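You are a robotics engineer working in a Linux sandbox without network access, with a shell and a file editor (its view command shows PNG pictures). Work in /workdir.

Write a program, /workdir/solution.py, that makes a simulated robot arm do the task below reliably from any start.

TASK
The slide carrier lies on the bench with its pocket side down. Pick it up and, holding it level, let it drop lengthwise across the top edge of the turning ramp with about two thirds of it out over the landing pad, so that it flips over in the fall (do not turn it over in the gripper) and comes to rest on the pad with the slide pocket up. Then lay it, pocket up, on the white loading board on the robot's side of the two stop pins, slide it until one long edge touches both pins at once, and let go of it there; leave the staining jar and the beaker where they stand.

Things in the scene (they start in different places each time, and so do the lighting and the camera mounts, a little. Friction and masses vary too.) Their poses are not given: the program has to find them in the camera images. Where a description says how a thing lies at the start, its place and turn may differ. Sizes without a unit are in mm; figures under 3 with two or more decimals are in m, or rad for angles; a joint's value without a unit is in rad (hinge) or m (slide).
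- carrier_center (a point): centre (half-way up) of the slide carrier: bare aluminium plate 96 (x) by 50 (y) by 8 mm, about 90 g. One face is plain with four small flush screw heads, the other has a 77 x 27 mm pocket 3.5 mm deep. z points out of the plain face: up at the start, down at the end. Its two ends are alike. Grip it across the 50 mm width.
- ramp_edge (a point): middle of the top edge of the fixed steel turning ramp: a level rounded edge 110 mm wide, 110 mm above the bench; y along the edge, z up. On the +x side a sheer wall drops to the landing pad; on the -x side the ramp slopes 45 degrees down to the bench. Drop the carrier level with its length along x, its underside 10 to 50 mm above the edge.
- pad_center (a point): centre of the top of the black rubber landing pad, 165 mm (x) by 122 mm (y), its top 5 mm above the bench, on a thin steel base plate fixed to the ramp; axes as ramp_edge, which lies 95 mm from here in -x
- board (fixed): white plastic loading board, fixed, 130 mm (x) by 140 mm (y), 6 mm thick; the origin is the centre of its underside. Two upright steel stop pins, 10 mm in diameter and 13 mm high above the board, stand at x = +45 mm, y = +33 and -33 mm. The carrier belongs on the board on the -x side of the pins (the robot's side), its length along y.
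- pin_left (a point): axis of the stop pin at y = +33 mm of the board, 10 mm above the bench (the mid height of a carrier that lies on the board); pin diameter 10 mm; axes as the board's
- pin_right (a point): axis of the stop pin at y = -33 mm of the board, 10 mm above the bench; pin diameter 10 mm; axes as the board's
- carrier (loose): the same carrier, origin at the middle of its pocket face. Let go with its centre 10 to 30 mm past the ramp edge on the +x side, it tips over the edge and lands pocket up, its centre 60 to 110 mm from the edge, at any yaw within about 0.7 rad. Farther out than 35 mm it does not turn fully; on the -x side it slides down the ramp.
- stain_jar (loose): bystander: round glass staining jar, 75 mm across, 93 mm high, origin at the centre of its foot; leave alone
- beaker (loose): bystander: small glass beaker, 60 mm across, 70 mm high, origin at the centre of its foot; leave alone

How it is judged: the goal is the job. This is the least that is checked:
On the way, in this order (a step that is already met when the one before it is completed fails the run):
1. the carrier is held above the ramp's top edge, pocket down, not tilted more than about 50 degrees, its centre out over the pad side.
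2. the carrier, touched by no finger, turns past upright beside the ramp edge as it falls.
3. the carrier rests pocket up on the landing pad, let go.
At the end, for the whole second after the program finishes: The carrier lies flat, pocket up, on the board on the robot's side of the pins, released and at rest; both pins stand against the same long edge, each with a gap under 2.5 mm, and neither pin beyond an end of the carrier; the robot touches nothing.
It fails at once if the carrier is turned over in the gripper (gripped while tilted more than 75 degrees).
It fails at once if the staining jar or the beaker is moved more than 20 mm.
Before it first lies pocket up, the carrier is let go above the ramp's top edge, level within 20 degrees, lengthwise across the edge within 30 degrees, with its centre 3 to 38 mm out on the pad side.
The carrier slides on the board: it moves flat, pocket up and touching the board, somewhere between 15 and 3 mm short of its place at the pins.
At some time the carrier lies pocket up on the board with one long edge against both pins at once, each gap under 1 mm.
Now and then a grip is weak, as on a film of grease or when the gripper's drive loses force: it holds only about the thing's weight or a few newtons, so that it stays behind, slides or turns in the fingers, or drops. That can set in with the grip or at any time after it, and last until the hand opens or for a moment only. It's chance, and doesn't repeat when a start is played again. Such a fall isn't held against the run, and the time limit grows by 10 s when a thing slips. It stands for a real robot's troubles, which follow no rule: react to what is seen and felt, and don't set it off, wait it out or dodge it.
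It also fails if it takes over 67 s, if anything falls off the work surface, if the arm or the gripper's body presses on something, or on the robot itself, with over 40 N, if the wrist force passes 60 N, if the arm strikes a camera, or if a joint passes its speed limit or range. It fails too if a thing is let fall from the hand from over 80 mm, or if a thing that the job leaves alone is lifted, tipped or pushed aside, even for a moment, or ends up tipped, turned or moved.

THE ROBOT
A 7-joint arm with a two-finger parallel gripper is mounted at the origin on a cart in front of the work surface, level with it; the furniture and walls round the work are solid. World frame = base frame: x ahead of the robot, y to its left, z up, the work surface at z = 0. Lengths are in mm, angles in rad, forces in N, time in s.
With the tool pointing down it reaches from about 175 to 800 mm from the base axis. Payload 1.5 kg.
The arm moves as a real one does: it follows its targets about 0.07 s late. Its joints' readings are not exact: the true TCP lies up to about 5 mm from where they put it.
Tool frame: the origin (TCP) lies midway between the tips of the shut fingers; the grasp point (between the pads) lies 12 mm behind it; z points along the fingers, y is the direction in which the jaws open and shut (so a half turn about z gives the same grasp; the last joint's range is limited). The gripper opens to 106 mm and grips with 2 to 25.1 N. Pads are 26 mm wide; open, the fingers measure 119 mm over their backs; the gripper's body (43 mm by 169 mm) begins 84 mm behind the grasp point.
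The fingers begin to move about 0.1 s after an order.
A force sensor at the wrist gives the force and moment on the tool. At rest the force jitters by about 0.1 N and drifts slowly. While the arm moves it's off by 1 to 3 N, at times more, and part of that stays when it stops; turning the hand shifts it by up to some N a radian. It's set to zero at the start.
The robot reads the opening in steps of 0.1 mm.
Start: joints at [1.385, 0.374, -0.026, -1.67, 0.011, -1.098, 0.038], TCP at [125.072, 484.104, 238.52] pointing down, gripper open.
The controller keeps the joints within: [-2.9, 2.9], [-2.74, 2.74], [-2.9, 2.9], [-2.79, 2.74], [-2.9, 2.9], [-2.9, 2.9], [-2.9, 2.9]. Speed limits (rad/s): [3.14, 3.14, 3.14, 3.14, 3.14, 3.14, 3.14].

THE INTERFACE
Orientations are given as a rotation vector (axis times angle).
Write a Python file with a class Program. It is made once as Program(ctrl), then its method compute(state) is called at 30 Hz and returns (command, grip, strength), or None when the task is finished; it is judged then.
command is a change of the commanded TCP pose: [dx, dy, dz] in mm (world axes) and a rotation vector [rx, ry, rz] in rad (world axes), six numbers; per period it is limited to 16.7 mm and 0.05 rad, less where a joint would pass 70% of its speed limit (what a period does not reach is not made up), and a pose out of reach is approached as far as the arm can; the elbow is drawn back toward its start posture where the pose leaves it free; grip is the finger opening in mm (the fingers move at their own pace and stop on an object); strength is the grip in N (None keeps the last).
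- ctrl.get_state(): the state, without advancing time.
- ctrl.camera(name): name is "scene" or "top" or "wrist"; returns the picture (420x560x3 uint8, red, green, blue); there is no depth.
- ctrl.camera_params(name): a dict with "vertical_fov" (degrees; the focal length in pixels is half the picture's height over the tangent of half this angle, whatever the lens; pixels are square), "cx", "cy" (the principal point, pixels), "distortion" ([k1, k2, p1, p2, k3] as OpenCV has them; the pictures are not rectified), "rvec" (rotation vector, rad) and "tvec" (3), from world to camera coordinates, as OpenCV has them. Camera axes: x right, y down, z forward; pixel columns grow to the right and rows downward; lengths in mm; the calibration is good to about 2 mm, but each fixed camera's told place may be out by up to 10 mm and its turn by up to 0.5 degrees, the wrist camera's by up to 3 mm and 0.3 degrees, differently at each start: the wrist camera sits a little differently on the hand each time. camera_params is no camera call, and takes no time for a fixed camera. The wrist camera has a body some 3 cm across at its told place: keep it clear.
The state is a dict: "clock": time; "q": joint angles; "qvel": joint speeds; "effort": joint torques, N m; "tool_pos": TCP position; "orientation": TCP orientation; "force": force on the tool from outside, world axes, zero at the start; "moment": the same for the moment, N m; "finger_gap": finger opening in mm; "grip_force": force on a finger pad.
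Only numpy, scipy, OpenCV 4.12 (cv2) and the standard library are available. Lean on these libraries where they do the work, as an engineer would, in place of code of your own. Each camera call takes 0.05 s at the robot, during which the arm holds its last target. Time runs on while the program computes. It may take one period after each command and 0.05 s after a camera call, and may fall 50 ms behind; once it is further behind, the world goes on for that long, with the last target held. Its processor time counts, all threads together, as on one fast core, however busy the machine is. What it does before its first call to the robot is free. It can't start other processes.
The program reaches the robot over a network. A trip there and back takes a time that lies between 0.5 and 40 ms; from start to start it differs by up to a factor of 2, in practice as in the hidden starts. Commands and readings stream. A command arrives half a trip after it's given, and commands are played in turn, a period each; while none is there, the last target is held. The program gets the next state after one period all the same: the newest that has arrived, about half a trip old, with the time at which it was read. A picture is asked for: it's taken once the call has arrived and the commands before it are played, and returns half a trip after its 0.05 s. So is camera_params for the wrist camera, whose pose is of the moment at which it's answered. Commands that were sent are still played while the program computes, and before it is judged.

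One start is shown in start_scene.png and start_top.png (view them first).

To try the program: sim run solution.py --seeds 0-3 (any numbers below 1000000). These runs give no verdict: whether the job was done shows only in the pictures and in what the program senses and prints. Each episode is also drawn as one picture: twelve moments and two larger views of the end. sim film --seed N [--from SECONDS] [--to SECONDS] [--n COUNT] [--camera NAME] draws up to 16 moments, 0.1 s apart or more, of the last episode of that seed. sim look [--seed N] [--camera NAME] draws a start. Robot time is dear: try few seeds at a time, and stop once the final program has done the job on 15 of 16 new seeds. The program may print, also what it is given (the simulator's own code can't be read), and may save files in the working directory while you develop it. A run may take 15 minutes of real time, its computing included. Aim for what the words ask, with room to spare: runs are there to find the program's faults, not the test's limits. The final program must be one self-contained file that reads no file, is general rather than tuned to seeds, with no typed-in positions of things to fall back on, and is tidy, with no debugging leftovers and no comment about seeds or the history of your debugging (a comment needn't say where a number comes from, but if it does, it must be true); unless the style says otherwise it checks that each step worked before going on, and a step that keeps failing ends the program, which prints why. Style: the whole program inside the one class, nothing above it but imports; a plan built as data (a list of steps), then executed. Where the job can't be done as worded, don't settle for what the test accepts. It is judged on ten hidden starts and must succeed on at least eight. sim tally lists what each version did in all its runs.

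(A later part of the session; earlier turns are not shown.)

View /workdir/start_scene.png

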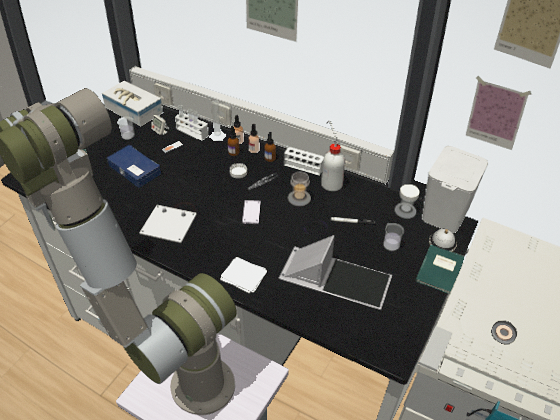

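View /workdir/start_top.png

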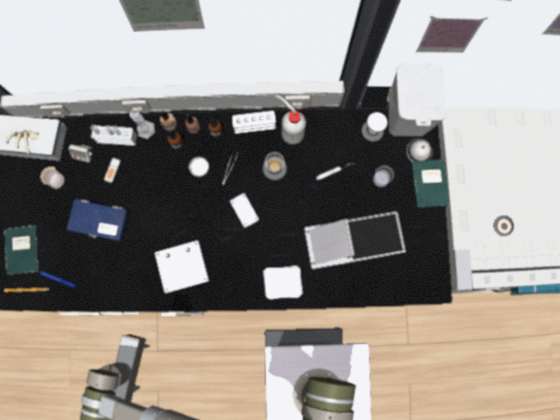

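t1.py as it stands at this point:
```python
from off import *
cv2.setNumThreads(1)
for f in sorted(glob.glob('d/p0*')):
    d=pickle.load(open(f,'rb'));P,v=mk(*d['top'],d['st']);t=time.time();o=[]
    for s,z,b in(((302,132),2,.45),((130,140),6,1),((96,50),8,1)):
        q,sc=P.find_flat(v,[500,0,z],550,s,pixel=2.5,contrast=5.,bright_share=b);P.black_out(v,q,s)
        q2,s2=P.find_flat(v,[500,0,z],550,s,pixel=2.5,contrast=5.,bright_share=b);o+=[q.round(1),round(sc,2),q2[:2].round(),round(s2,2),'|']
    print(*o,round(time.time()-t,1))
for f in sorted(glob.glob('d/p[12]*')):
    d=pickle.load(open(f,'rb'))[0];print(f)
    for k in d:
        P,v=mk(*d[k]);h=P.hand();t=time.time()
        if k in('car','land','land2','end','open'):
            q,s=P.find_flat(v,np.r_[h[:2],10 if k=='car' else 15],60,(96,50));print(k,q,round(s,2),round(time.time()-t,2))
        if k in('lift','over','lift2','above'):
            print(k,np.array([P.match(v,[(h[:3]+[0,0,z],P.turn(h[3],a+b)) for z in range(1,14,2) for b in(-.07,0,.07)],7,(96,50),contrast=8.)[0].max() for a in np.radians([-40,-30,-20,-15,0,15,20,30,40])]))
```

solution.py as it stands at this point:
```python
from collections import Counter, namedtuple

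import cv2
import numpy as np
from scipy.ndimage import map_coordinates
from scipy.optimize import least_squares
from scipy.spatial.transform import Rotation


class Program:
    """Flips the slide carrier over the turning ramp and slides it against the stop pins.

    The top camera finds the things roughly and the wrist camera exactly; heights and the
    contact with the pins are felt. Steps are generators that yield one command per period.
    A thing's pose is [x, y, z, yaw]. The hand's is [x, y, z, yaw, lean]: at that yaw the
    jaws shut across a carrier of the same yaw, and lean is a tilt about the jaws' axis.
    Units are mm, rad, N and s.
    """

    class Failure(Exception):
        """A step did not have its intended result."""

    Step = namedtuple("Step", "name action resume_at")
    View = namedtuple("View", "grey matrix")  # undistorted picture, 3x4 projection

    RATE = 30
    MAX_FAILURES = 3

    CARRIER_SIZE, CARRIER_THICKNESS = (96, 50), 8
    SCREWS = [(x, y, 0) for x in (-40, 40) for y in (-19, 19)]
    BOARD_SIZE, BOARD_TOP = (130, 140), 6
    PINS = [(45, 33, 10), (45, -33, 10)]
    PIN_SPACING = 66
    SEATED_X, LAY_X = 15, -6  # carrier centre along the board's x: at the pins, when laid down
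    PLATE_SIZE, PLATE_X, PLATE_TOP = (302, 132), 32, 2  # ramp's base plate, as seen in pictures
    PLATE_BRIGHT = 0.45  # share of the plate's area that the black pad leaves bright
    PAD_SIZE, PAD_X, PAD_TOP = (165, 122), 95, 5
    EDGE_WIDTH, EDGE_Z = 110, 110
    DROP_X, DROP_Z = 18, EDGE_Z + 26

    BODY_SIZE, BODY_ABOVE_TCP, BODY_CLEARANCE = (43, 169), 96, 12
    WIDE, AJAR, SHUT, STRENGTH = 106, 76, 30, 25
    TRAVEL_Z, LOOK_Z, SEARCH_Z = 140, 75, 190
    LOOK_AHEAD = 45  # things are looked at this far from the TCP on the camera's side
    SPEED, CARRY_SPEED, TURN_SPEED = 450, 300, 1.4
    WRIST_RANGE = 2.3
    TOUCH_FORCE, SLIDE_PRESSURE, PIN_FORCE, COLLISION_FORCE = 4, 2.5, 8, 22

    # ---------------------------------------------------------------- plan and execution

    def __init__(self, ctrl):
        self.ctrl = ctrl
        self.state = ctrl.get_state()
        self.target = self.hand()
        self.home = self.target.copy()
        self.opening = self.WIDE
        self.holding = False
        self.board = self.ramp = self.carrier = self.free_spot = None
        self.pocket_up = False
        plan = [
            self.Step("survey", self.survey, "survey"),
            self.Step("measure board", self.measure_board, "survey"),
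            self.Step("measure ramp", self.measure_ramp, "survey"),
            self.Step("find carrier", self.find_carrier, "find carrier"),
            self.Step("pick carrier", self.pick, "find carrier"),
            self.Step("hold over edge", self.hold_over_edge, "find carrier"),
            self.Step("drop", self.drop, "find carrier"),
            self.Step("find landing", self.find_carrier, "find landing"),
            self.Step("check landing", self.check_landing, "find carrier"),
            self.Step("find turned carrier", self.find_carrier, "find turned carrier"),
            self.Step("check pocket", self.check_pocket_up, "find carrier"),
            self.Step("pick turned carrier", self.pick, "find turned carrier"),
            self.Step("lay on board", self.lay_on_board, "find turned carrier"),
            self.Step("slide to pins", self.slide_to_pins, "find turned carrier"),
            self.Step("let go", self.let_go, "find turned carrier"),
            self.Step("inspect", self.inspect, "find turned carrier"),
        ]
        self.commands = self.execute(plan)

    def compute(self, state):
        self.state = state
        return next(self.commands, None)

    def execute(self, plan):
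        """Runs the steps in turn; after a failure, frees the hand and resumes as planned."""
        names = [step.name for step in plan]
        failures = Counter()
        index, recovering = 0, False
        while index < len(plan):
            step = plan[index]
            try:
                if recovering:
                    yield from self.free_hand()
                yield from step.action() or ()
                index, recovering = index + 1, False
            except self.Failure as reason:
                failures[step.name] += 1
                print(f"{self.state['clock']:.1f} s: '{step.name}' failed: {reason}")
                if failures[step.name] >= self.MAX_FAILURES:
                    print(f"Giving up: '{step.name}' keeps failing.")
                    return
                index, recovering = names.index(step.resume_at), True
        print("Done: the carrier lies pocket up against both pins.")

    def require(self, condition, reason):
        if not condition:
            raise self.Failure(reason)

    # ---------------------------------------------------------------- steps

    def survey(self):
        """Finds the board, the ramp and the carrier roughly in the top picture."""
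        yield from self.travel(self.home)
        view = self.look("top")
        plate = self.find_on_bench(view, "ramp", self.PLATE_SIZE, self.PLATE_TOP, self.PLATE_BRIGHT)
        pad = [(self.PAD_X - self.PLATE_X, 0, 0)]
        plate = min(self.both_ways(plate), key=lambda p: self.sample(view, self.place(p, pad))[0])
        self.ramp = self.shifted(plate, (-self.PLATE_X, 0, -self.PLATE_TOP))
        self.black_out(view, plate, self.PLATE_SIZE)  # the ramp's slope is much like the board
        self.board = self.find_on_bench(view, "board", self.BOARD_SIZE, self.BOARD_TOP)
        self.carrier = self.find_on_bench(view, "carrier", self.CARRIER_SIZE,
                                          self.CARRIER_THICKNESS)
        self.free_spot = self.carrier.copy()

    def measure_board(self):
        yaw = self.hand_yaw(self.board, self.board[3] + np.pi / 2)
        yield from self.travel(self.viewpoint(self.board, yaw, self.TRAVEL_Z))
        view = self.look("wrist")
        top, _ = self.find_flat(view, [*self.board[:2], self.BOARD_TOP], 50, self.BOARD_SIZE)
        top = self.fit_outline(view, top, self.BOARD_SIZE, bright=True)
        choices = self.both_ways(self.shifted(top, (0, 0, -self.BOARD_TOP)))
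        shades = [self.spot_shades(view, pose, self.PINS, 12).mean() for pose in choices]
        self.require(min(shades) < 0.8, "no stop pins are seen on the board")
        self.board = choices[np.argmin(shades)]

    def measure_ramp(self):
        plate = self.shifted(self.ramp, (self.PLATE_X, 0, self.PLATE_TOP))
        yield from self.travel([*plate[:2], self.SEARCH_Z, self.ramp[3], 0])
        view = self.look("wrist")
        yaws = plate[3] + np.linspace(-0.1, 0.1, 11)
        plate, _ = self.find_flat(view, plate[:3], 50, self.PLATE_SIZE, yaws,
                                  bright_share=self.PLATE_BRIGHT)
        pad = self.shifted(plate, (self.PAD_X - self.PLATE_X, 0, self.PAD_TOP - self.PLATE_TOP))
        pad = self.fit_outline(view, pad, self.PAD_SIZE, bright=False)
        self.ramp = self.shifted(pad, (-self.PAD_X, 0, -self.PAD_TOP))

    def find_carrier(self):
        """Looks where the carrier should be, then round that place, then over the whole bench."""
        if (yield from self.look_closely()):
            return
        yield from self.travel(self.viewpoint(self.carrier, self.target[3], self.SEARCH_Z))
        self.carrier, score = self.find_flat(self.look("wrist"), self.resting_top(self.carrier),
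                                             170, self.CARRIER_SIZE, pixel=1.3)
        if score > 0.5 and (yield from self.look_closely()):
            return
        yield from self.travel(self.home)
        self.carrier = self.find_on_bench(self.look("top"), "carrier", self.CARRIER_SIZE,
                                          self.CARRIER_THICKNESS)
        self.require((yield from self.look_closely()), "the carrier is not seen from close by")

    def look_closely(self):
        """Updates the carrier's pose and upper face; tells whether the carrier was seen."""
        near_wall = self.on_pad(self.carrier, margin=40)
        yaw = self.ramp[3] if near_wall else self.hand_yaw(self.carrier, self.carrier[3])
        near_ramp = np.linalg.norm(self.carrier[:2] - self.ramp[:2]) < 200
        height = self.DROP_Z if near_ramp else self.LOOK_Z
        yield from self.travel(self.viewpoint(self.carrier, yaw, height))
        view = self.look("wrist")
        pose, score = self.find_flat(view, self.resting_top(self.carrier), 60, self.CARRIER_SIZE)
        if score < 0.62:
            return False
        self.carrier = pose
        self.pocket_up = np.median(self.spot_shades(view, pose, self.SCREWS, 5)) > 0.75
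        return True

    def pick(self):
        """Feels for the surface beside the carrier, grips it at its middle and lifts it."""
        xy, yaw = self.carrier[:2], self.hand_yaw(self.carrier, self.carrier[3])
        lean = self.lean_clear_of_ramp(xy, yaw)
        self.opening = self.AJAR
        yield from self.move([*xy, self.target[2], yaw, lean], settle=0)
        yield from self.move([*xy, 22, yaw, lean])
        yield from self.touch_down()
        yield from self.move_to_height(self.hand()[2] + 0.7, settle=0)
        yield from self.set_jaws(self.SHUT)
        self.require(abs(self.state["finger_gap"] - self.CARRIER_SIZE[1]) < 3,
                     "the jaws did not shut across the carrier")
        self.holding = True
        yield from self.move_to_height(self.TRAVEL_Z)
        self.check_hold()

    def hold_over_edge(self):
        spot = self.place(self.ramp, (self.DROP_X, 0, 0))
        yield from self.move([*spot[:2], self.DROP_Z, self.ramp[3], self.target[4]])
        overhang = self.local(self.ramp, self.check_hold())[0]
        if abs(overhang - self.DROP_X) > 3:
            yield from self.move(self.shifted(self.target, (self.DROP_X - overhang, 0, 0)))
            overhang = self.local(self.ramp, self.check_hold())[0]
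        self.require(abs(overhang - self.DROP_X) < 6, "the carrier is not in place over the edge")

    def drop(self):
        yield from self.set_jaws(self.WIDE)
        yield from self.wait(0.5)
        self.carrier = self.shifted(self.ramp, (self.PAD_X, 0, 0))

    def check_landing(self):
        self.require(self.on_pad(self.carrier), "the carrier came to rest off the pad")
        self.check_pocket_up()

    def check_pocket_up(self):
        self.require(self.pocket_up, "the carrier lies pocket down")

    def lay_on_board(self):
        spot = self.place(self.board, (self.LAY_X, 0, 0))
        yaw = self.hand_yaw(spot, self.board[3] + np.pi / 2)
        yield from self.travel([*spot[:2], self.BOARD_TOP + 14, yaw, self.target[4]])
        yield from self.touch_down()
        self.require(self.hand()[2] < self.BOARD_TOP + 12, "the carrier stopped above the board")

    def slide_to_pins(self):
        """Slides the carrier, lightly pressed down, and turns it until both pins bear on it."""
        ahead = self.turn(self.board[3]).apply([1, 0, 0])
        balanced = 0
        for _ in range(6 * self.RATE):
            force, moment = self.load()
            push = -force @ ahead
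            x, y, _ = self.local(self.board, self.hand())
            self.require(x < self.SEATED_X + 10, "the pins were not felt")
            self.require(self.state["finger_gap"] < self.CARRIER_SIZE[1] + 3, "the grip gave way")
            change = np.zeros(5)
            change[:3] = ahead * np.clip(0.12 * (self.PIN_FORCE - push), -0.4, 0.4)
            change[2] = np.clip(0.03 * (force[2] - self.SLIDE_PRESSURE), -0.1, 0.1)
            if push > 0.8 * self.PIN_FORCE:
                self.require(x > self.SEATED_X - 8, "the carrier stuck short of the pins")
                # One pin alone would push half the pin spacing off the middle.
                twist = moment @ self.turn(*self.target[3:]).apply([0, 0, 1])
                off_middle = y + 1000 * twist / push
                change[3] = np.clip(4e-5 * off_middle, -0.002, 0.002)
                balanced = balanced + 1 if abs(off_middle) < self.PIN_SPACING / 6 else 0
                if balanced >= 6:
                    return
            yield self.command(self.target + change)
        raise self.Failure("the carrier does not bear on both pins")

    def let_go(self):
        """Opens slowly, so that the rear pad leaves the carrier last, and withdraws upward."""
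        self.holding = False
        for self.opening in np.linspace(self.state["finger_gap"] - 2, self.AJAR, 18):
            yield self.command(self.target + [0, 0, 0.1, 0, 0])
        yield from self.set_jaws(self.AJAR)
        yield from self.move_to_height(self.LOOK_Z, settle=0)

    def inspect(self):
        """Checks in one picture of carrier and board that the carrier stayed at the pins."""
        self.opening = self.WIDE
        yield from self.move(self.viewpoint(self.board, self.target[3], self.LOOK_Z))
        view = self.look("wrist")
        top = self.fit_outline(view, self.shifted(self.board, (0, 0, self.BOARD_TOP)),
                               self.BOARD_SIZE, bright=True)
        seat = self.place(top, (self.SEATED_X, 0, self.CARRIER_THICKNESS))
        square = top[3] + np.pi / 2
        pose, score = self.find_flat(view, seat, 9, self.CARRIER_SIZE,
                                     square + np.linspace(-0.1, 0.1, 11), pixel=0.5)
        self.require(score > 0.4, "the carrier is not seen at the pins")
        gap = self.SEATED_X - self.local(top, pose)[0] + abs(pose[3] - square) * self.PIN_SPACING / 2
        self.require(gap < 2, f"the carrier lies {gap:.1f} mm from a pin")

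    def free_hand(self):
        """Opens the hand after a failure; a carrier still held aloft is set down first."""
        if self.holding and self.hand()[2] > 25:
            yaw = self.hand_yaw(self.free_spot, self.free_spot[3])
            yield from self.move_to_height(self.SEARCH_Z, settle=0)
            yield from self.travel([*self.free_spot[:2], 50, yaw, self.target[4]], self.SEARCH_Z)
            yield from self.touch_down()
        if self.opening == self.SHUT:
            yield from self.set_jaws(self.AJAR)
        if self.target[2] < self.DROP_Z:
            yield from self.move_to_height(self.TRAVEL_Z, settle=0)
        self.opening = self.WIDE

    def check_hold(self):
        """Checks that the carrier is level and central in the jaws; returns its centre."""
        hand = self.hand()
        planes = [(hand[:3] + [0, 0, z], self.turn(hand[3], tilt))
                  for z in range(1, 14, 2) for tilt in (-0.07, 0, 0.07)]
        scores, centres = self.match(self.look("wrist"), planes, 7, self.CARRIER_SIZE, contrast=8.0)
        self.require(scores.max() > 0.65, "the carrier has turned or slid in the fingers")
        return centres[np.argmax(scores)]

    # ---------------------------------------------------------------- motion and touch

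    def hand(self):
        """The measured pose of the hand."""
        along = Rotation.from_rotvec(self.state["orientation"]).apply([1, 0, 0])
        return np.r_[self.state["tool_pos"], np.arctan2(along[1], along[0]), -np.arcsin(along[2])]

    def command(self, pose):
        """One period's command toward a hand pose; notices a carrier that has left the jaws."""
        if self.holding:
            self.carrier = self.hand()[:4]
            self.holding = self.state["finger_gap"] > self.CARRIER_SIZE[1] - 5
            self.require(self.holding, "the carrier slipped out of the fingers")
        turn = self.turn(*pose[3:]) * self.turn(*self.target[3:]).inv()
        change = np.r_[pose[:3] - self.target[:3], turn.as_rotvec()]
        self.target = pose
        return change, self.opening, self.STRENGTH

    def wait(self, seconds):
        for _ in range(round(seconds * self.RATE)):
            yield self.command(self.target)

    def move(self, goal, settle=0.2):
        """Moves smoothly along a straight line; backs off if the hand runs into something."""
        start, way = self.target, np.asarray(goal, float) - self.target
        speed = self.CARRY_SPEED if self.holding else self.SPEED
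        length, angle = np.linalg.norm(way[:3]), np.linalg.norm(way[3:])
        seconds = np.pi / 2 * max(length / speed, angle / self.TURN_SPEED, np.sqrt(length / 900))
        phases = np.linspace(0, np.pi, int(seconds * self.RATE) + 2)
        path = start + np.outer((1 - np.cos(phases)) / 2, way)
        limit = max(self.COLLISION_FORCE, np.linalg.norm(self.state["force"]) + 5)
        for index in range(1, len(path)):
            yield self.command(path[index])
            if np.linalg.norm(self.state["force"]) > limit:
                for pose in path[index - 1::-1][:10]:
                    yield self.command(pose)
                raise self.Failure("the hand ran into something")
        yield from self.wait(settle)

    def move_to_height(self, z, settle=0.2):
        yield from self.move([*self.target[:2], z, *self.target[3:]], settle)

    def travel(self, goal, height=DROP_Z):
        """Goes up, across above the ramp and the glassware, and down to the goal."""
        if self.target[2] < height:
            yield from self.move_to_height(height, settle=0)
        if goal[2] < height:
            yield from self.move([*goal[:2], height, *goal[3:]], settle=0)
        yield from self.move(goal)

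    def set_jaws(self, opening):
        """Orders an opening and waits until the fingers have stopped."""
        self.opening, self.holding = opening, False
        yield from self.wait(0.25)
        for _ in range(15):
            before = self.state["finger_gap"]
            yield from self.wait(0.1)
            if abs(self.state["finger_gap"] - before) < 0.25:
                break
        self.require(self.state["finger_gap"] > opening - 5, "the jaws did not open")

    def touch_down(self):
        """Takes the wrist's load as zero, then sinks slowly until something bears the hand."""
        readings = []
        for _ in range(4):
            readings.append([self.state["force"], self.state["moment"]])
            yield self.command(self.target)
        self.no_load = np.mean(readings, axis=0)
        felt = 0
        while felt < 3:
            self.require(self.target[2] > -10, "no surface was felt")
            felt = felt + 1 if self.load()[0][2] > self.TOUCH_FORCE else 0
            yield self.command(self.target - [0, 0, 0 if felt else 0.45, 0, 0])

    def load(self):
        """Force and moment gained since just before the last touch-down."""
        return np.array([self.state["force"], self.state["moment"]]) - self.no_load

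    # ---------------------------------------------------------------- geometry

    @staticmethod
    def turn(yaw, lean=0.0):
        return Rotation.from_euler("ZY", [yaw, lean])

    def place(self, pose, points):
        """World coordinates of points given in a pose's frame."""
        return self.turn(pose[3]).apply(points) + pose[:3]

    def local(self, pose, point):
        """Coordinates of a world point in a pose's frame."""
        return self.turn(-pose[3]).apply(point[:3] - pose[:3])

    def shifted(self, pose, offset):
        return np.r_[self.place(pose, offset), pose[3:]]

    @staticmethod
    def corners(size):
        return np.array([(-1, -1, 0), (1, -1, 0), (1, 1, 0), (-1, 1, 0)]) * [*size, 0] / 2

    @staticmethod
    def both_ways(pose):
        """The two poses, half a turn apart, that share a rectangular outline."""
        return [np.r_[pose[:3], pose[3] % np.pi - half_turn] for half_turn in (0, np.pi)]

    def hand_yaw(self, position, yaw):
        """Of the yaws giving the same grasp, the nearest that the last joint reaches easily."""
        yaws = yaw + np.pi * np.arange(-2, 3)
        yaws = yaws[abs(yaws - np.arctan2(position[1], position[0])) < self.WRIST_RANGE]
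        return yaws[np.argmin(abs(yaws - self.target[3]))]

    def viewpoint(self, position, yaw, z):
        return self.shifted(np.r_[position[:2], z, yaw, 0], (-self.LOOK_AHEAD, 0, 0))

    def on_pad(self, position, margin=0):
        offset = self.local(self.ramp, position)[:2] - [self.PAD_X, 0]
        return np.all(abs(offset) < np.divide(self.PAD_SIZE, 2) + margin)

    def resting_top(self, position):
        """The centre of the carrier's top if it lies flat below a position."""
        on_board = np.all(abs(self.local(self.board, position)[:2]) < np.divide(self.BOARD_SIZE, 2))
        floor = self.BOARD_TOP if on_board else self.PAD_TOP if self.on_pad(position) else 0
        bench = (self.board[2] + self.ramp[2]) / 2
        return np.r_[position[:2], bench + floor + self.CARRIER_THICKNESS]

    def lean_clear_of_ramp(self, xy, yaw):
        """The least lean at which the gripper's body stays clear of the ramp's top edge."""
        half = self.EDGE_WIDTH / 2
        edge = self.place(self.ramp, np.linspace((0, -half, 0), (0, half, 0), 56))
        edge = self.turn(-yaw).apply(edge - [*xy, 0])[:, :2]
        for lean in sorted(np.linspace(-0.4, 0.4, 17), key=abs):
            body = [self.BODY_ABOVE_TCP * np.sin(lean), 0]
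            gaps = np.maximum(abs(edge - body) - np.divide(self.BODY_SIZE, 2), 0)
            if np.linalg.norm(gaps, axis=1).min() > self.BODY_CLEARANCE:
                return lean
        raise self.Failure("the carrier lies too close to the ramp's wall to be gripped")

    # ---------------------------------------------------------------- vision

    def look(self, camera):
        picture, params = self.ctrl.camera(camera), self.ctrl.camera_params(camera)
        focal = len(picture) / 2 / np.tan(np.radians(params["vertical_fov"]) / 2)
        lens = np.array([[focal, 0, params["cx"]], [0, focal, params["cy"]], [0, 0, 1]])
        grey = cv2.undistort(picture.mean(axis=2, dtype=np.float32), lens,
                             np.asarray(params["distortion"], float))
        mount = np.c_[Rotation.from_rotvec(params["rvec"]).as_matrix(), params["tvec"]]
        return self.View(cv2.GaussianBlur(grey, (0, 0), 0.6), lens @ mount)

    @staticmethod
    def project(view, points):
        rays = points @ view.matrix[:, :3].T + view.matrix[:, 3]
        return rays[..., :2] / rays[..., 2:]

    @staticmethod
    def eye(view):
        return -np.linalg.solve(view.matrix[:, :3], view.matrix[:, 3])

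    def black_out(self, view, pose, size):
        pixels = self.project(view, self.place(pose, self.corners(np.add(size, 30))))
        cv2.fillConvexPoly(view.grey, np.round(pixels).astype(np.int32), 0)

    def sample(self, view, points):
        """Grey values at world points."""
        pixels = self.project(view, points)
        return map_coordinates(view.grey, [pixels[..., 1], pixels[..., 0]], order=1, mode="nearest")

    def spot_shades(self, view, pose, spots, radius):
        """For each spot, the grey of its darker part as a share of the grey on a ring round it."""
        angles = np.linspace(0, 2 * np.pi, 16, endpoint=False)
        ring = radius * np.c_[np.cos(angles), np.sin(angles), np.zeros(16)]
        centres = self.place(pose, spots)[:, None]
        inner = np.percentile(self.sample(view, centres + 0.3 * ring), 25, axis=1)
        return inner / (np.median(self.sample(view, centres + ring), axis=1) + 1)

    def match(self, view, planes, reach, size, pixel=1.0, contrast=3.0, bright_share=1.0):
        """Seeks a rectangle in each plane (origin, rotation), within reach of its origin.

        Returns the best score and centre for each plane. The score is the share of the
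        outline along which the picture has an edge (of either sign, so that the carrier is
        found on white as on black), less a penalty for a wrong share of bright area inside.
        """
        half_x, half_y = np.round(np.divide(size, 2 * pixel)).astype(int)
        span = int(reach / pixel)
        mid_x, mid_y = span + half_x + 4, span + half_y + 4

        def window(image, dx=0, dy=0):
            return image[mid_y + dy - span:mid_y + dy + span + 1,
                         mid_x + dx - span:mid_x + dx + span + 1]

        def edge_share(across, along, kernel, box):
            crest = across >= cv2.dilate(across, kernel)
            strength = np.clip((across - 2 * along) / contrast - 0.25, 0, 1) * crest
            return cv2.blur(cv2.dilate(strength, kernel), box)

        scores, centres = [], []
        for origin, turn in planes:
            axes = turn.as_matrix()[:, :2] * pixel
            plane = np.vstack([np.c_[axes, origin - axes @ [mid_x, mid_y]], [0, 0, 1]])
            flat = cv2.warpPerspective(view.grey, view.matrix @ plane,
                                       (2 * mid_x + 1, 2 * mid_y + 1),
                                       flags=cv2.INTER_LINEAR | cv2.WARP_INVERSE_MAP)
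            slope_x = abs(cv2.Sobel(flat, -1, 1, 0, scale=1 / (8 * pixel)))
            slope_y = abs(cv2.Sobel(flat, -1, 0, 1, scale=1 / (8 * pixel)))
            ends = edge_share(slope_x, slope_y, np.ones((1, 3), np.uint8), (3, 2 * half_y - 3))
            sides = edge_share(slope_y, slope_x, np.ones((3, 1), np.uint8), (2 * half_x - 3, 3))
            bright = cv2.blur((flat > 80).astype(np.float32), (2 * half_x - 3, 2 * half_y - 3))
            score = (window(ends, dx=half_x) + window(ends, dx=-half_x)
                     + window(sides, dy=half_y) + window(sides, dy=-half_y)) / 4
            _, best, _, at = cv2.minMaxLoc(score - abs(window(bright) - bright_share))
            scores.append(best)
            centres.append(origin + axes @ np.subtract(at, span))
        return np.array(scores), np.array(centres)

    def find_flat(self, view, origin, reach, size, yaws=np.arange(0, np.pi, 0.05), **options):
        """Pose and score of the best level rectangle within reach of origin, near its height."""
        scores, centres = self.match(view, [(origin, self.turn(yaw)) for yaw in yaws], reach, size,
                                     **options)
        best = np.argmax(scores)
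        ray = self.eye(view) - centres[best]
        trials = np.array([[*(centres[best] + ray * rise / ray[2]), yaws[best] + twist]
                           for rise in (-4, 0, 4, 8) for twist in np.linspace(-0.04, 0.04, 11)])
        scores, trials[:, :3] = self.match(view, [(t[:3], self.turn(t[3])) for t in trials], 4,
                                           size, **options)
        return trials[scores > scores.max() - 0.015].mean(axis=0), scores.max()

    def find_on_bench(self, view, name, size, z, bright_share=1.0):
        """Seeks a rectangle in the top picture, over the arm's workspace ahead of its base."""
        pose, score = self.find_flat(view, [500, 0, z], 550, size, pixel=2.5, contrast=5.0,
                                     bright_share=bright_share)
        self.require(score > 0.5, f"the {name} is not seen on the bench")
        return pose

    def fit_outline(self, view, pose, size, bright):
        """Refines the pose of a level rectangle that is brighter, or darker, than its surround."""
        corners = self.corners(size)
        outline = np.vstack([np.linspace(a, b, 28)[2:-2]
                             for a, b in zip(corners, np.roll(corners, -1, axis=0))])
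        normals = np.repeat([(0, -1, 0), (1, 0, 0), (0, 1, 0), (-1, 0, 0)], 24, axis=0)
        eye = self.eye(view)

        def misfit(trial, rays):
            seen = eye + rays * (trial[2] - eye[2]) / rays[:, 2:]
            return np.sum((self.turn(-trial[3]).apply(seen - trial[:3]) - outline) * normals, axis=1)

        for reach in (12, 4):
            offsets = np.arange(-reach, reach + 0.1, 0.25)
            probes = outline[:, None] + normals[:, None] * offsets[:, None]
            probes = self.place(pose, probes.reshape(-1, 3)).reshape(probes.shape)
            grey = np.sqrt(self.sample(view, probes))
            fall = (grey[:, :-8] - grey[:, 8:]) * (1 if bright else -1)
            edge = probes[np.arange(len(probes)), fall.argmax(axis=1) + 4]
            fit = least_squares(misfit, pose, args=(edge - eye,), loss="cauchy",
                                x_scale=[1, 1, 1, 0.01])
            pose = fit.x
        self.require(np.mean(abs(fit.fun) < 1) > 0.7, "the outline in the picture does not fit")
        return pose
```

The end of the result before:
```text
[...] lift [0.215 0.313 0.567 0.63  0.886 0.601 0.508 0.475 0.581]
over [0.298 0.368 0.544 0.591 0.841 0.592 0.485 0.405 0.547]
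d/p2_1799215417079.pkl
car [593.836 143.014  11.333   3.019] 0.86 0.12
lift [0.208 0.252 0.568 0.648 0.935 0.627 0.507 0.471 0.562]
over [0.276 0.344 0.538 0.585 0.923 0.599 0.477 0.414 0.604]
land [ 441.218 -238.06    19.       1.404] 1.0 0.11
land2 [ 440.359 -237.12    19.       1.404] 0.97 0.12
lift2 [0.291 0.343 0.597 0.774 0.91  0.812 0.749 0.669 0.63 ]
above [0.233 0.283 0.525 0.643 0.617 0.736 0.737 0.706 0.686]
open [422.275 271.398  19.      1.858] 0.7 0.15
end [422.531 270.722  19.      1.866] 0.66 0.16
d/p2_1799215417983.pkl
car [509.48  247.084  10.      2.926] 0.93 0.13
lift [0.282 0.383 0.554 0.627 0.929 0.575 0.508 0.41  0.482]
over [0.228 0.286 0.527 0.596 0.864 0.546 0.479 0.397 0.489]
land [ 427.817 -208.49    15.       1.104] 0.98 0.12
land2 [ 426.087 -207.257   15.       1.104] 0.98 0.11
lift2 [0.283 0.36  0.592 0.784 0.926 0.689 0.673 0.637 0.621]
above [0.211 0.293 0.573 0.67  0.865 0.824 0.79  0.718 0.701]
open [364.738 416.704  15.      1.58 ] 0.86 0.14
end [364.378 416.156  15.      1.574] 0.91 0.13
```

```bash
cd /workdir; cat > ed.py <<'E'
s=open('solution.py').read()
def rep(a,b):
    global s
    assert s.count(a)==1,a
    s=s.replace(a,b)
def between(a,b,new):
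    global s
    i=s.index(a);j=s.index(b,i);s=s[:i]+new+s[j:]
def save(): open('solution.py','w').write(s)
E
python3 - <<'E'
from ed import *
between('    def find_carrier','    def hold_over_edge','''    def find_carrier(self):
        """Looks where the carrier should be, round that place, on the board, on the whole bench."""
        if (yield from self.look_closely(self.carrier)):
            return
        yield from self.travel(self.viewpoint(self.carrier, self.target[3], self.SEARCH_Z))
        guess, score = self.find_flat(self.look("wrist"), self.resting_top(self.carrier), 190,
                                      self.CARRIER_SIZE, pixel=1.3, closure=0.5)
        if score > 0.45 and (yield from self.look_closely(guess)):
            return
        if (yield from self.look_closely(self.board)):
            return
        yield from self.travel(self.home)
        guess = self.find_on_bench(self.look("top"), "carrier", self.CARRIER_SIZE,
                                   self.CARRIER_THICKNESS)
        self.require((yield from self.look_closely(guess)), "the carrier is not seen from close by")

    def look_closely(self, guess):
        """Tells whether the carrier is seen near a guessed pose; if so, notes its pose and face."""
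        yaw = self.ramp[3] if self.on_pad(guess, margin=40) else self.hand_yaw(guess, guess[3])
        near_ramp = np.linalg.norm(guess[:2] - self.ramp[:2]) < 200
        yield from self.travel(self.viewpoint(guess, yaw, self.TRAVEL_Z if near_ramp else self.LOOK_Z))
        view = self.look("wrist")
        pose, score = self.find_flat(view, self.resting_top(guess), 60, self.CARRIER_SIZE)
        face = self.upper_face(view, pose)
        if score < 0.55 or face is None:
            return False
        self.carrier, self.face = pose, face
        return True

    def pick(self):
        xy, yaw = self.carrier[:2], self.hand_yaw(self.carrier, self.carrier[3])
        lean = self.lean_clear_of_ramp(xy, yaw)
        self.opening = self.AJAR
        yield from self.move([*xy, self.target[2], yaw, lean], settle=0)
        yield from self.move_to_height(22)
        yield from self.grip()
        yield from self.move_to_height(self.TRAVEL_Z)
        self.check_hold()

    def grip(self):
        """Feels for the surface on both sides of the carrier and shuts the jaws just above it."""
        yield from self.touch_down()
        yield from self.move_to_height(self.hand()[2] + 0.7, settle=0)
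        yield from self.set_jaws(self.SHUT)
        self.require(abs(self.state["finger_gap"] - self.CARRIER_SIZE[1]) < 3,
                     "the jaws did not shut across the carrier")
        self.holding = True
        self.grip_height = self.hand()[2] - self.floor(self.hand())

''')
rep('''        self.pocket_up = False
''','''        self.face = self.grip_height = self.no_load = None
''')
rep('self.require(self.pocket_up,','self.require(self.face == "pocket",')
rep('''        self.require(self.hand()[2] < self.BOARD_TOP + 12, "the carrier stopped above the board")
''','''        if self.hand()[2] > self.BOARD_TOP + self.grip_height + 1.5:
            print("The carrier has moved in the fingers: letting it lie flat and gripping anew.")
            yield from self.set_jaws(self.AJAR)
            yield from self.move_to_height(self.hand()[2] + 3)
            yield from self.grip()
''')
between('    def resting_top','    def lean_clear','''    def floor(self, position):
        """Height above the bench of the surface below a position."""
        if np.all(abs(self.local(self.board, position)[:2]) < np.divide(self.BOARD_SIZE, 2)):
            return self.BOARD_TOP
        return self.PAD_TOP if self.on_pad(position) else 0

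    def resting_top(self, position):
        """The centre of the carrier's top if it lies flat below a position."""
        bench = (self.board[2] + self.ramp[2]) / 2
        return np.r_[position[:2], bench + self.floor(position) + self.CARRIER_THICKNESS]

''')
rep('''    def match(self, view, planes, reach, size, pixel=1.0, contrast=3.0, bright_share=1.0):''','''    def upper_face(self, view, pose):
        """Which face of the carrier shows at a pose: "plain", "pocket", or None for neither."""
        if np.sum(self.spot_shades(view, pose, self.SCREWS, 5) < 0.75) >= 3:
            return "plain"
        scores, _ = self.match(view, [(pose[:3], self.turn(pose[3]))], 2, self.POCKET_SIZE,
                               contrast=1.2)
        return "pocket" if scores[0] > 0.35 else None

    def match(self, view, planes, reach, size, pixel=1.0, contrast=3.0, bright_share=1.0,
              closure=0.1):''')
rep('''bright area inside.
''','''bright area inside.
        closure is the extra weight of the weakest side, pixel the grid's step in mm, and
        contrast the slope, in grey levels per mm, that makes an edge.
''')
between('            score = (window(ends','            _, best','''            shares = [window(ends, dx=half_x), window(ends, dx=-half_x),
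                      window(sides, dy=half_y), window(sides, dy=-half_y)]
            score = (1 - closure) * sum(shares) / 4 + closure * np.minimum.reduce(shares)
''')
rep('bright_share=bright_share)\n        self.require(score > 0.5','bright_share=bright_share, closure=0.4)\n        self.require(score > 0.45')
rep('    SCREWS =','    POCKET_SIZE = (77, 27)\n    SCREWS =')
rep('DROP_X, DROP_Z = 18, EDGE_Z + 26','DROP_X = 18  # overhang of the carrier\'s centre at the drop')
rep('TRAVEL_Z, LOOK_Z, SEARCH_Z = 140, 75, 190','TRAVEL_Z = EDGE_Z + 26  # clear of the ramp and the glassware; also the height of the drop\n    LOOK_Z, SEARCH_Z = 75, 190')
import ed; ed.s=ed.s.replace('DROP_Z','TRAVEL_Z')
save()
E
sed -i 's/contrast=5.,bright_share=b/contrast=5.,bright_share=b,closure=.4/g; s/print(k,q,round(s,2),/print(k,q,round(s,2),P.upper_face(v,q),P.match(v,[(q[:3],P.turn(q[3]))],2,(77,27),contrast=1.2)[0],/' t1.py; python3 t1.py | sed 's/np.float64//g;s/array//g'
cat > dbg_tail.py <<'E'

import pickle,time
np.set_printoptions(precision=2,suppress=True,linewidth=170)
Base=Program
class Program(Base):
    FAULT=None
    def __init__(s,c):
        s.pics=[];s.log=[];s.cur='';s.t0=0;s.note=[];s.fired=None;super().__init__(c)
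    def execute(s,plan):
        def wrap(st):
            def f():
                s.cur=st.name;s.t0=s.state['clock'];s.note=[]
                try: yield from st.action() or ()
                finally:
                    if st.name=='slide to pins': s.note+=[s.local(s.board,s.hand()),'dyaw',round((s.target[3]-s.board[3])%np.pi-np.pi/2,3),*s.load()]
                    if s.note: print(' ',round(s.state['clock'],1),st.name,*s.note)
            return st._replace(action=f)
        yield from super().execute([wrap(p) for p in plan])
        n='/workdir/d/r_%d.pkl'%(time.time()*1000%1e9);print(n);pickle.dump((s.pics,s.log,s.board,s.ramp),open(n,'wb'))
    def compute(s,st):
        o=super().compute(st);s.log.append((s.cur,st,s.target.copy()))
        if o and s.FAULT:
            if s.fired is None and s.FAULT(): s.fired=st['clock'];print('INJECT',s.cur,s.hand())
            if s.fired and st['clock']-s.fired<.25: o=(o[0],56,o[2])
        return o
    def look(s,c):
        v=super().look(c);s.pics.append((s.cur,v.grey.astype('f2'),v.matrix,s.state));return v
    def find_flat(s,*a,**k):
        q,sc=super().find_flat(*a,**k)
        s.note+=[np.r_[s.local(s.ramp,q),(q[3]-s.ramp[3]+1.57)%np.pi-1.57] if s.cur=='find landing' else np.r_[s.local(s.top,q),33*(q[3]-s.top[3]-np.pi/2)] if s.cur=='inspect' else q,'%.2f'%sc];return q,sc
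    def fit_outline(s,*a,**k):
        s.top=super().fit_outline(*a,**k);return s.top
    def match(s,*a,**k):
        o=super().match(*a,**k)
        if k.get('contrast')==8: s.note+=['hold %.2f'%o[0].max(),s.local(s.hand(),o[1][o[0].argmax()]),'lean %.2f gh %.1f'%(s.target[4],s.grip_height)]
        if k.get('contrast')==1.2: s.note+=['pocket %.2f'%o[0].max()]
        return o
E
cat solution.py dbg_tail.py > dbg.py; sim run dbg.py --seeds 0-3
```

```text
[ 513.8 -171.8    4.4    1.4] 0.61 [535. 438.] 0.23 | [542.9 359.5  13.4   0.1] 0.76 [ -16. -238.] 0.29 | [454.5 190.1  16.    0.1] 0.71 [ -29. -142.] 0.38 | 4.3
[515.4 -88.9   6.    1.3] 0.6 [ 733. -383.] 0.24 | [415.4 447.9  14.    3.1] 0.7 [912. 187.] 0.3 | [453.6 242.8  14.4   2.7] 0.71 [161. 591.] 0.46 | 3.9
[ 466.2 -222.7   10.     1.5] 0.66 [405. 281.] 0.27 | [479.4 279.4  14.    0.1] 0.78 [892. 198.] 0.35 | [528.5 124.   10.8   0.4] 0.71 [138. 599.] 0.37 | 4.1
[564.6  -3.4  10.    1.7] 0.63 [466. 486.] 0.28 | [453.8 407.   14.    3. ] 0.77 [905. 180.] 0.32 | [522.3 254.2  10.8   2.7] 0.71 [348. 133.] 0.38 | 4.6
[ 454.3 -198.4   10.     1.4] 0.67 [537. 454.] 0.21 | [453.5 449.5  10.    0.1] 0.76 [889. 182.] 0.35 | [577.6 147.7  16.    2.7] 0.74 [140. 590.] 0.47 | 4.2
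[ 456.1 -184.7    7.     1.5] 0.62 [430. 193.] 0.22 | [405.1 266.7  14.    0.3] 0.81 [901. 181.] 0.37 | [593.2 143.2  10.3   3. ] 0.71 [149. 585.] 0.46 | 4.9
[ 454.4 -149.8   10.     1.3] 0.67 [327. 196.] 0.31 | [347.1 416.6  12.9  -0. ] 0.76 [897. 181.] 0.36 | [501.7 250.9  16.    2.9] 0.73 [ 668. -379.] 0.48 | 4.1
[ 501.1 -106.5    8.     1.8] 0.65 [551. 429.] 0.21 | [467.4 432.7  12.7   0. ] 0.71 [907. 187.] 0.34 | [538.9 261.9  11.8   2.9] 0.69 [ 682. -378.] 0.5 | 5.1
d/p1_1799215022006.pkl
car [445.372 235.613  10.      2.73 ] 0.96 plain [0.344] 0.14
lift [0.152 0.233 0.469 0.534 0.858 0.552 0.486 0.414 0.579]
over [0.299 0.316 0.519 0.551 0.808 0.524 0.426 0.373 0.647]
d/p1_1799215048337.pkl
car [595.802 143.202  14.      3.008] 0.91 plain [0.024] 0.14
lift [0.193 0.282 0.51  0.573 0.88  0.579 0.476 0.45  0.552]
over [0.274 0.34  0.514 0.534 0.823 0.577 0.446 0.361 0.518]
d/p2_1799215417079.pkl
car [593.836 143.014  11.333   3.019] 0.84 plain [0.038] 0.08
lift [0.187 0.226 0.511 0.589 0.927 0.607 0.48  0.442 0.535]
over [0.249 0.314 0.484 0.529 0.911 0.592 0.425 0.369 0.575]
land [ 441.218 -238.06    19.       1.404] 1.0 pocket [0.692] 0.08
land2 [ 440.36  -237.141   19.       1.404] 0.96 pocket [0.604] 0.08
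lift2 [0.264 0.312 0.538 0.75  0.887 0.797 0.73  0.641 0.598]
above [0.209 0.259 0.495 0.629 0.593 0.704 0.706 0.675 0.655]
open [422.275 271.398  19.      1.858] 0.67 pocket [0.951] 0.09
end [422.534 270.505  19.5     1.86 ] 0.62 pocket [0.78] 0.09
d/p2_1799215417983.pkl
car [509.48  247.084  10.      2.926] 0.91 plain [0.144] 0.1
lift [0.261 0.345 0.498 0.568 0.916 0.516 0.453 0.364 0.46 ]
over [0.204 0.257 0.474 0.541 0.86  0.487 0.425 0.352 0.47 ]
land [ 427.817 -208.49    15.       1.104] 0.97 pocket [0.755] 0.1
land2 [ 426.087 -207.257   15.       1.104] 0.98 pocket [0.85] 0.09
lift2 [0.254 0.324 0.578 0.764 0.916 0.674 0.654 0.613 0.59 ]
above [0.19  0.263 0.56  0.658 0.851 0.805 0.766 0.69  0.67 ]
open [364.988 416.701  15.      1.58 ] 0.84 pocket [0.875] 0.15
end [364.378 416.156  15.      1.57 ] 0.9 pocket [0.956] 0.15
seed 0: ran (32.24 s, 1.83 s of it while the program computed)
  peaks (forces smoothed over 0.04 s; joint_speed as a share of its limit): {'wrist_N': 10.72, 'joint_speed': 0.32}
  printed:
      0.2 survey [564.63  -3.37  10.     1.72] 0.62 [453.76 406.99  14.     3.03] 0.77 [522.33 254.16  10.82   2.65] 0.71
      3.1 measure board [452.41 402.62  10.     3.05] 0.85
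      6.8 measure ramp [559.79  -5.23   6.    -1.43] 0.55
      8.7 find carrier [517.8  252.05  10.25   2.66] 0.93
      13.2 pick carrier hold 0.74 [-0. -1. 11.] lean 0.00 gh 1.7
      14.7 hold over edge hold 0.79 [-1.   -1.    7.07] lean 0.00 gh 1.7
      16.5 find landing [82.26 -0.87 15.8   0.01] 0.89 pocket 0.71
      17.0 find turned carrier [565.45 -52.18  15.25   1.72] 0.98 pocket 0.84
      21.3 pick turned carrier hold 0.92 [ 0. -2.  7.] lean 0.00 gh 1.6
      28.8 slide to pins [12.38 -0.35  4.54] dyaw 0.001 [-7.21 -0.32  5.73] [-0.18  1.28  0.01]
      30.8 inspect [14.5 -2.   8.   0. ] 0.84
    Done: the carrier lies pocket up against both pins.
    /workdir/d/r_216867622.pkl
seed 1: ran (66.88 s, 5.12 s of it while the program computed)
  peaks (forces smoothed over 0.04 s; joint_speed as a share of its limit): {'wrist_N': 47.3, 'joint_speed': 0.43}
  printed:
      0.2 survey [ 466.34 -222.66   10.      1.53] 0.65 [479.35 279.43  14.     0.14] 0.79 [528.56 123.84  10.75   0.45] 0.71
      3.5 measure board [491.29 260.67   6.     0.14] 0.88
      7.6 measure ramp [ 474.27 -254.03   10.     -1.63] 0.60
    7.6 s: 'measure ramp' failed: the outline in the picture does not fit
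      11.2 survey [ 466.34 -222.66   10.      1.53] 0.65 [479.35 279.43  14.     0.14] 0.78 [528.58 123.93  10.4    0.45] 0.71
      14.5 measure board [491.17 261.49   6.     0.15] 0.87
      18.6 measure ramp [ 472.99 -255.07    6.     -1.62] 0.61
    18.6 s: 'measure ramp' failed: the outline in the picture does not fit
      22.2 survey [ 466.5  -222.8     9.33    1.53] 0.65 [479.35 279.43  14.     0.15] 0.79 [528.3  124.49  10.46   0.45] 0.71
      25.5 measure board [491.24 261.     6.     0.14] 0.87
      29.7 measure ramp [ 473.27 -254.56    5.33   -1.62] 0.63
      32.8 find carrier [535.67 106.94   9.84   0.45] 0.96
      37.3 pick carrier hold 0.89 [1. 1. 9.] lean 0.00 gh 1.9
      39.9 hold over edge hold 0.86 [1. 1. 9.] lean 0.00 gh 1.9
      41.6 find landing [110.1   28.44  13.62   0.61] 0.94 pocket 0.93
      42.2 find turned carrier [ 497.59 -319.97   14.84    2.13] 0.89 pocket 0.94
      46.9 pick turned carrier hold 0.86 [-3.  1.  7.] lean 0.00 gh 1.5
      52.6 slide to pins [-4.4  -0.29  5.33] dyaw 0.0 [-6.74 -0.72 11.97] [0.04 0.99 0.02]
    52.6 s: 'slide to pins' failed: the carrier stuck short of the pins
      54.8 find turned carrier [488.35 262.29  19.84   1.72] 0.92 pocket 0.95
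      58.8 pick turned carrier hold 0.87 [ 1.  2. 11.] lean 0.00 gh 1.8
      63.4 slide to pins [16.21 -0.41  5.51] dyaw -0.001 [-6.98 -0.99  6.99] [-0.14  1.22 -0.02]
      65.4 inspect [15.  -3.5  8.  -0. ] 0.80
    Done: the carrier lies pocket up against both pins.
    /workdir/d/r_216902544.pkl
seed 2: ran (33.8 s, 1.96 s of it while the program computed)
  peaks (forces smoothed over 0.04 s; joint_speed as a share of its limit): {'wrist_N': 12.02, 'joint_speed': 0.34}
  printed:
      0.2 survey [514.04 -88.87  10.     1.31] 0.61 [415.34 447.66  14.     3.09] 0.70 [453.49 242.18  15.5    2.7 ] 0.69
      3.0 measure board [413.01 439.75   6.     3.1 ] 0.93
      7.2 measure ramp [501.69 -94.91   6.    -1.84] 0.41
      9.6 find carrier [444.51 236.17   8.72   2.73] 0.90
      14.1 pick carrier hold 0.86 [-0. -1.  5.] lean 0.00 gh 1.7
      16.0 hold over edge hold 0.86 [ 0. -1.  5.] lean 0.00 gh 1.7
      17.8 find landing [90.62  3.58 14.18  0.1 ] 0.95 pocket 0.58
      18.2 find turned carrier [ 491.24 -150.92   13.72    1.4 ] 0.99 pocket 0.64
      22.5 pick turned carrier hold 0.90 [-0. -1.  9.] lean 0.00 gh 1.6
      30.4 slide to pins [11.96 -0.34  6.13] dyaw 0.0 [-7.2  -1.13  5.71] [-0.26  1.22  0.  ]
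      32.3 inspect [14.4  -1.93 10.    0.13] 0.83
    Done: the carrier lies pocket up against both pins.
    /workdir/d/r_216873223.pkl
seed 3: ran (49.21 s, 2.02 s of it while the program computed)
  peaks (forces smoothed over 0.04 s; joint_speed as a share of its limit): {'wrist_N': 42.9, 'joint_speed': 0.39}
  printed:
      0.2 survey [ 512.73 -171.49    6.67    1.38] 0.63 [542.78 359.43  14.     0.14] 0.77 [454.53 190.12  16.     0.09] 0.71
      3.6 measure board [549.96 364.96  10.     0.13] 0.86
      7.9 measure ramp [ 510.57 -166.99    2.67   -1.78] 0.74
      10.8 find carrier [457.91 196.49  10.25   0.08] 0.96
      15.4 pick carrier hold 0.92 [-1. -1.  9.] lean 0.00 gh 1.8
      17.7 hold over edge hold 0.78 [-1. -1.  9.] lean 0.00 gh 1.8
      19.5 find landing [86.05  6.15 17.98  0.1 ] 0.91 pocket 0.57
      20.0 find turned carrier [ 505.46 -220.24   19.25    1.47] 0.96 pocket 0.55
      24.3 pick turned carrier hold 0.86 [ 0. -1.  9.] lean 0.00 gh 1.6
      30.0 slide to pins [-4.4  -0.17  4.76] dyaw 0.0 [-6.34 -1.4  11.07] [-0.18  1.09 -0.01]
    30.0 s: 'slide to pins' failed: the carrier stuck short of the pins
      32.2 find turned carrier [545.22 364.71  17.05   1.7 ] 0.87 pocket 0.85
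      36.3 pick turned carrier hold 0.92 [-1. -1.  9.] lean 0.00 gh 1.9
      38.9 slide to pins [-4.62 -0.23  4.71] dyaw 0.0 [-6.31 -1.64 10.18] [-0.2   0.88 -0.  ]
    38.9 s: 'slide to pins' failed: the carrier stuck short of the pins
      41.1 find turned carrier [544.77 363.28  20.25   1.7 ] 0.94 pocket 0.94
      45.2 pick turned carrier hold 0.94 [-2. -1.  9.] lean 0.00 gh 1.9
      47.9 slide to pins [-4.58 -0.15  4.75] dyaw 0.0 [-6.35 -1.43 10.84] [-0.2   1.02 -0.01]
    47.9 s: 'slide to pins' failed: the carrier stuck short of the pins
    Giving up: 'slide to pins' keeps failing.
    /workdir/d/r_216881567.pkl
seed 0 drawn, picture: /workdir/pics/film_16_0.png
seed 1 drawn, picture: /workdir/pics/film_16_1.png
seed 2 drawn, picture: /workdir/pics/film_16_2.png
seed 3 drawn, picture: /workdir/pics/film_16_3.png
4 run
```

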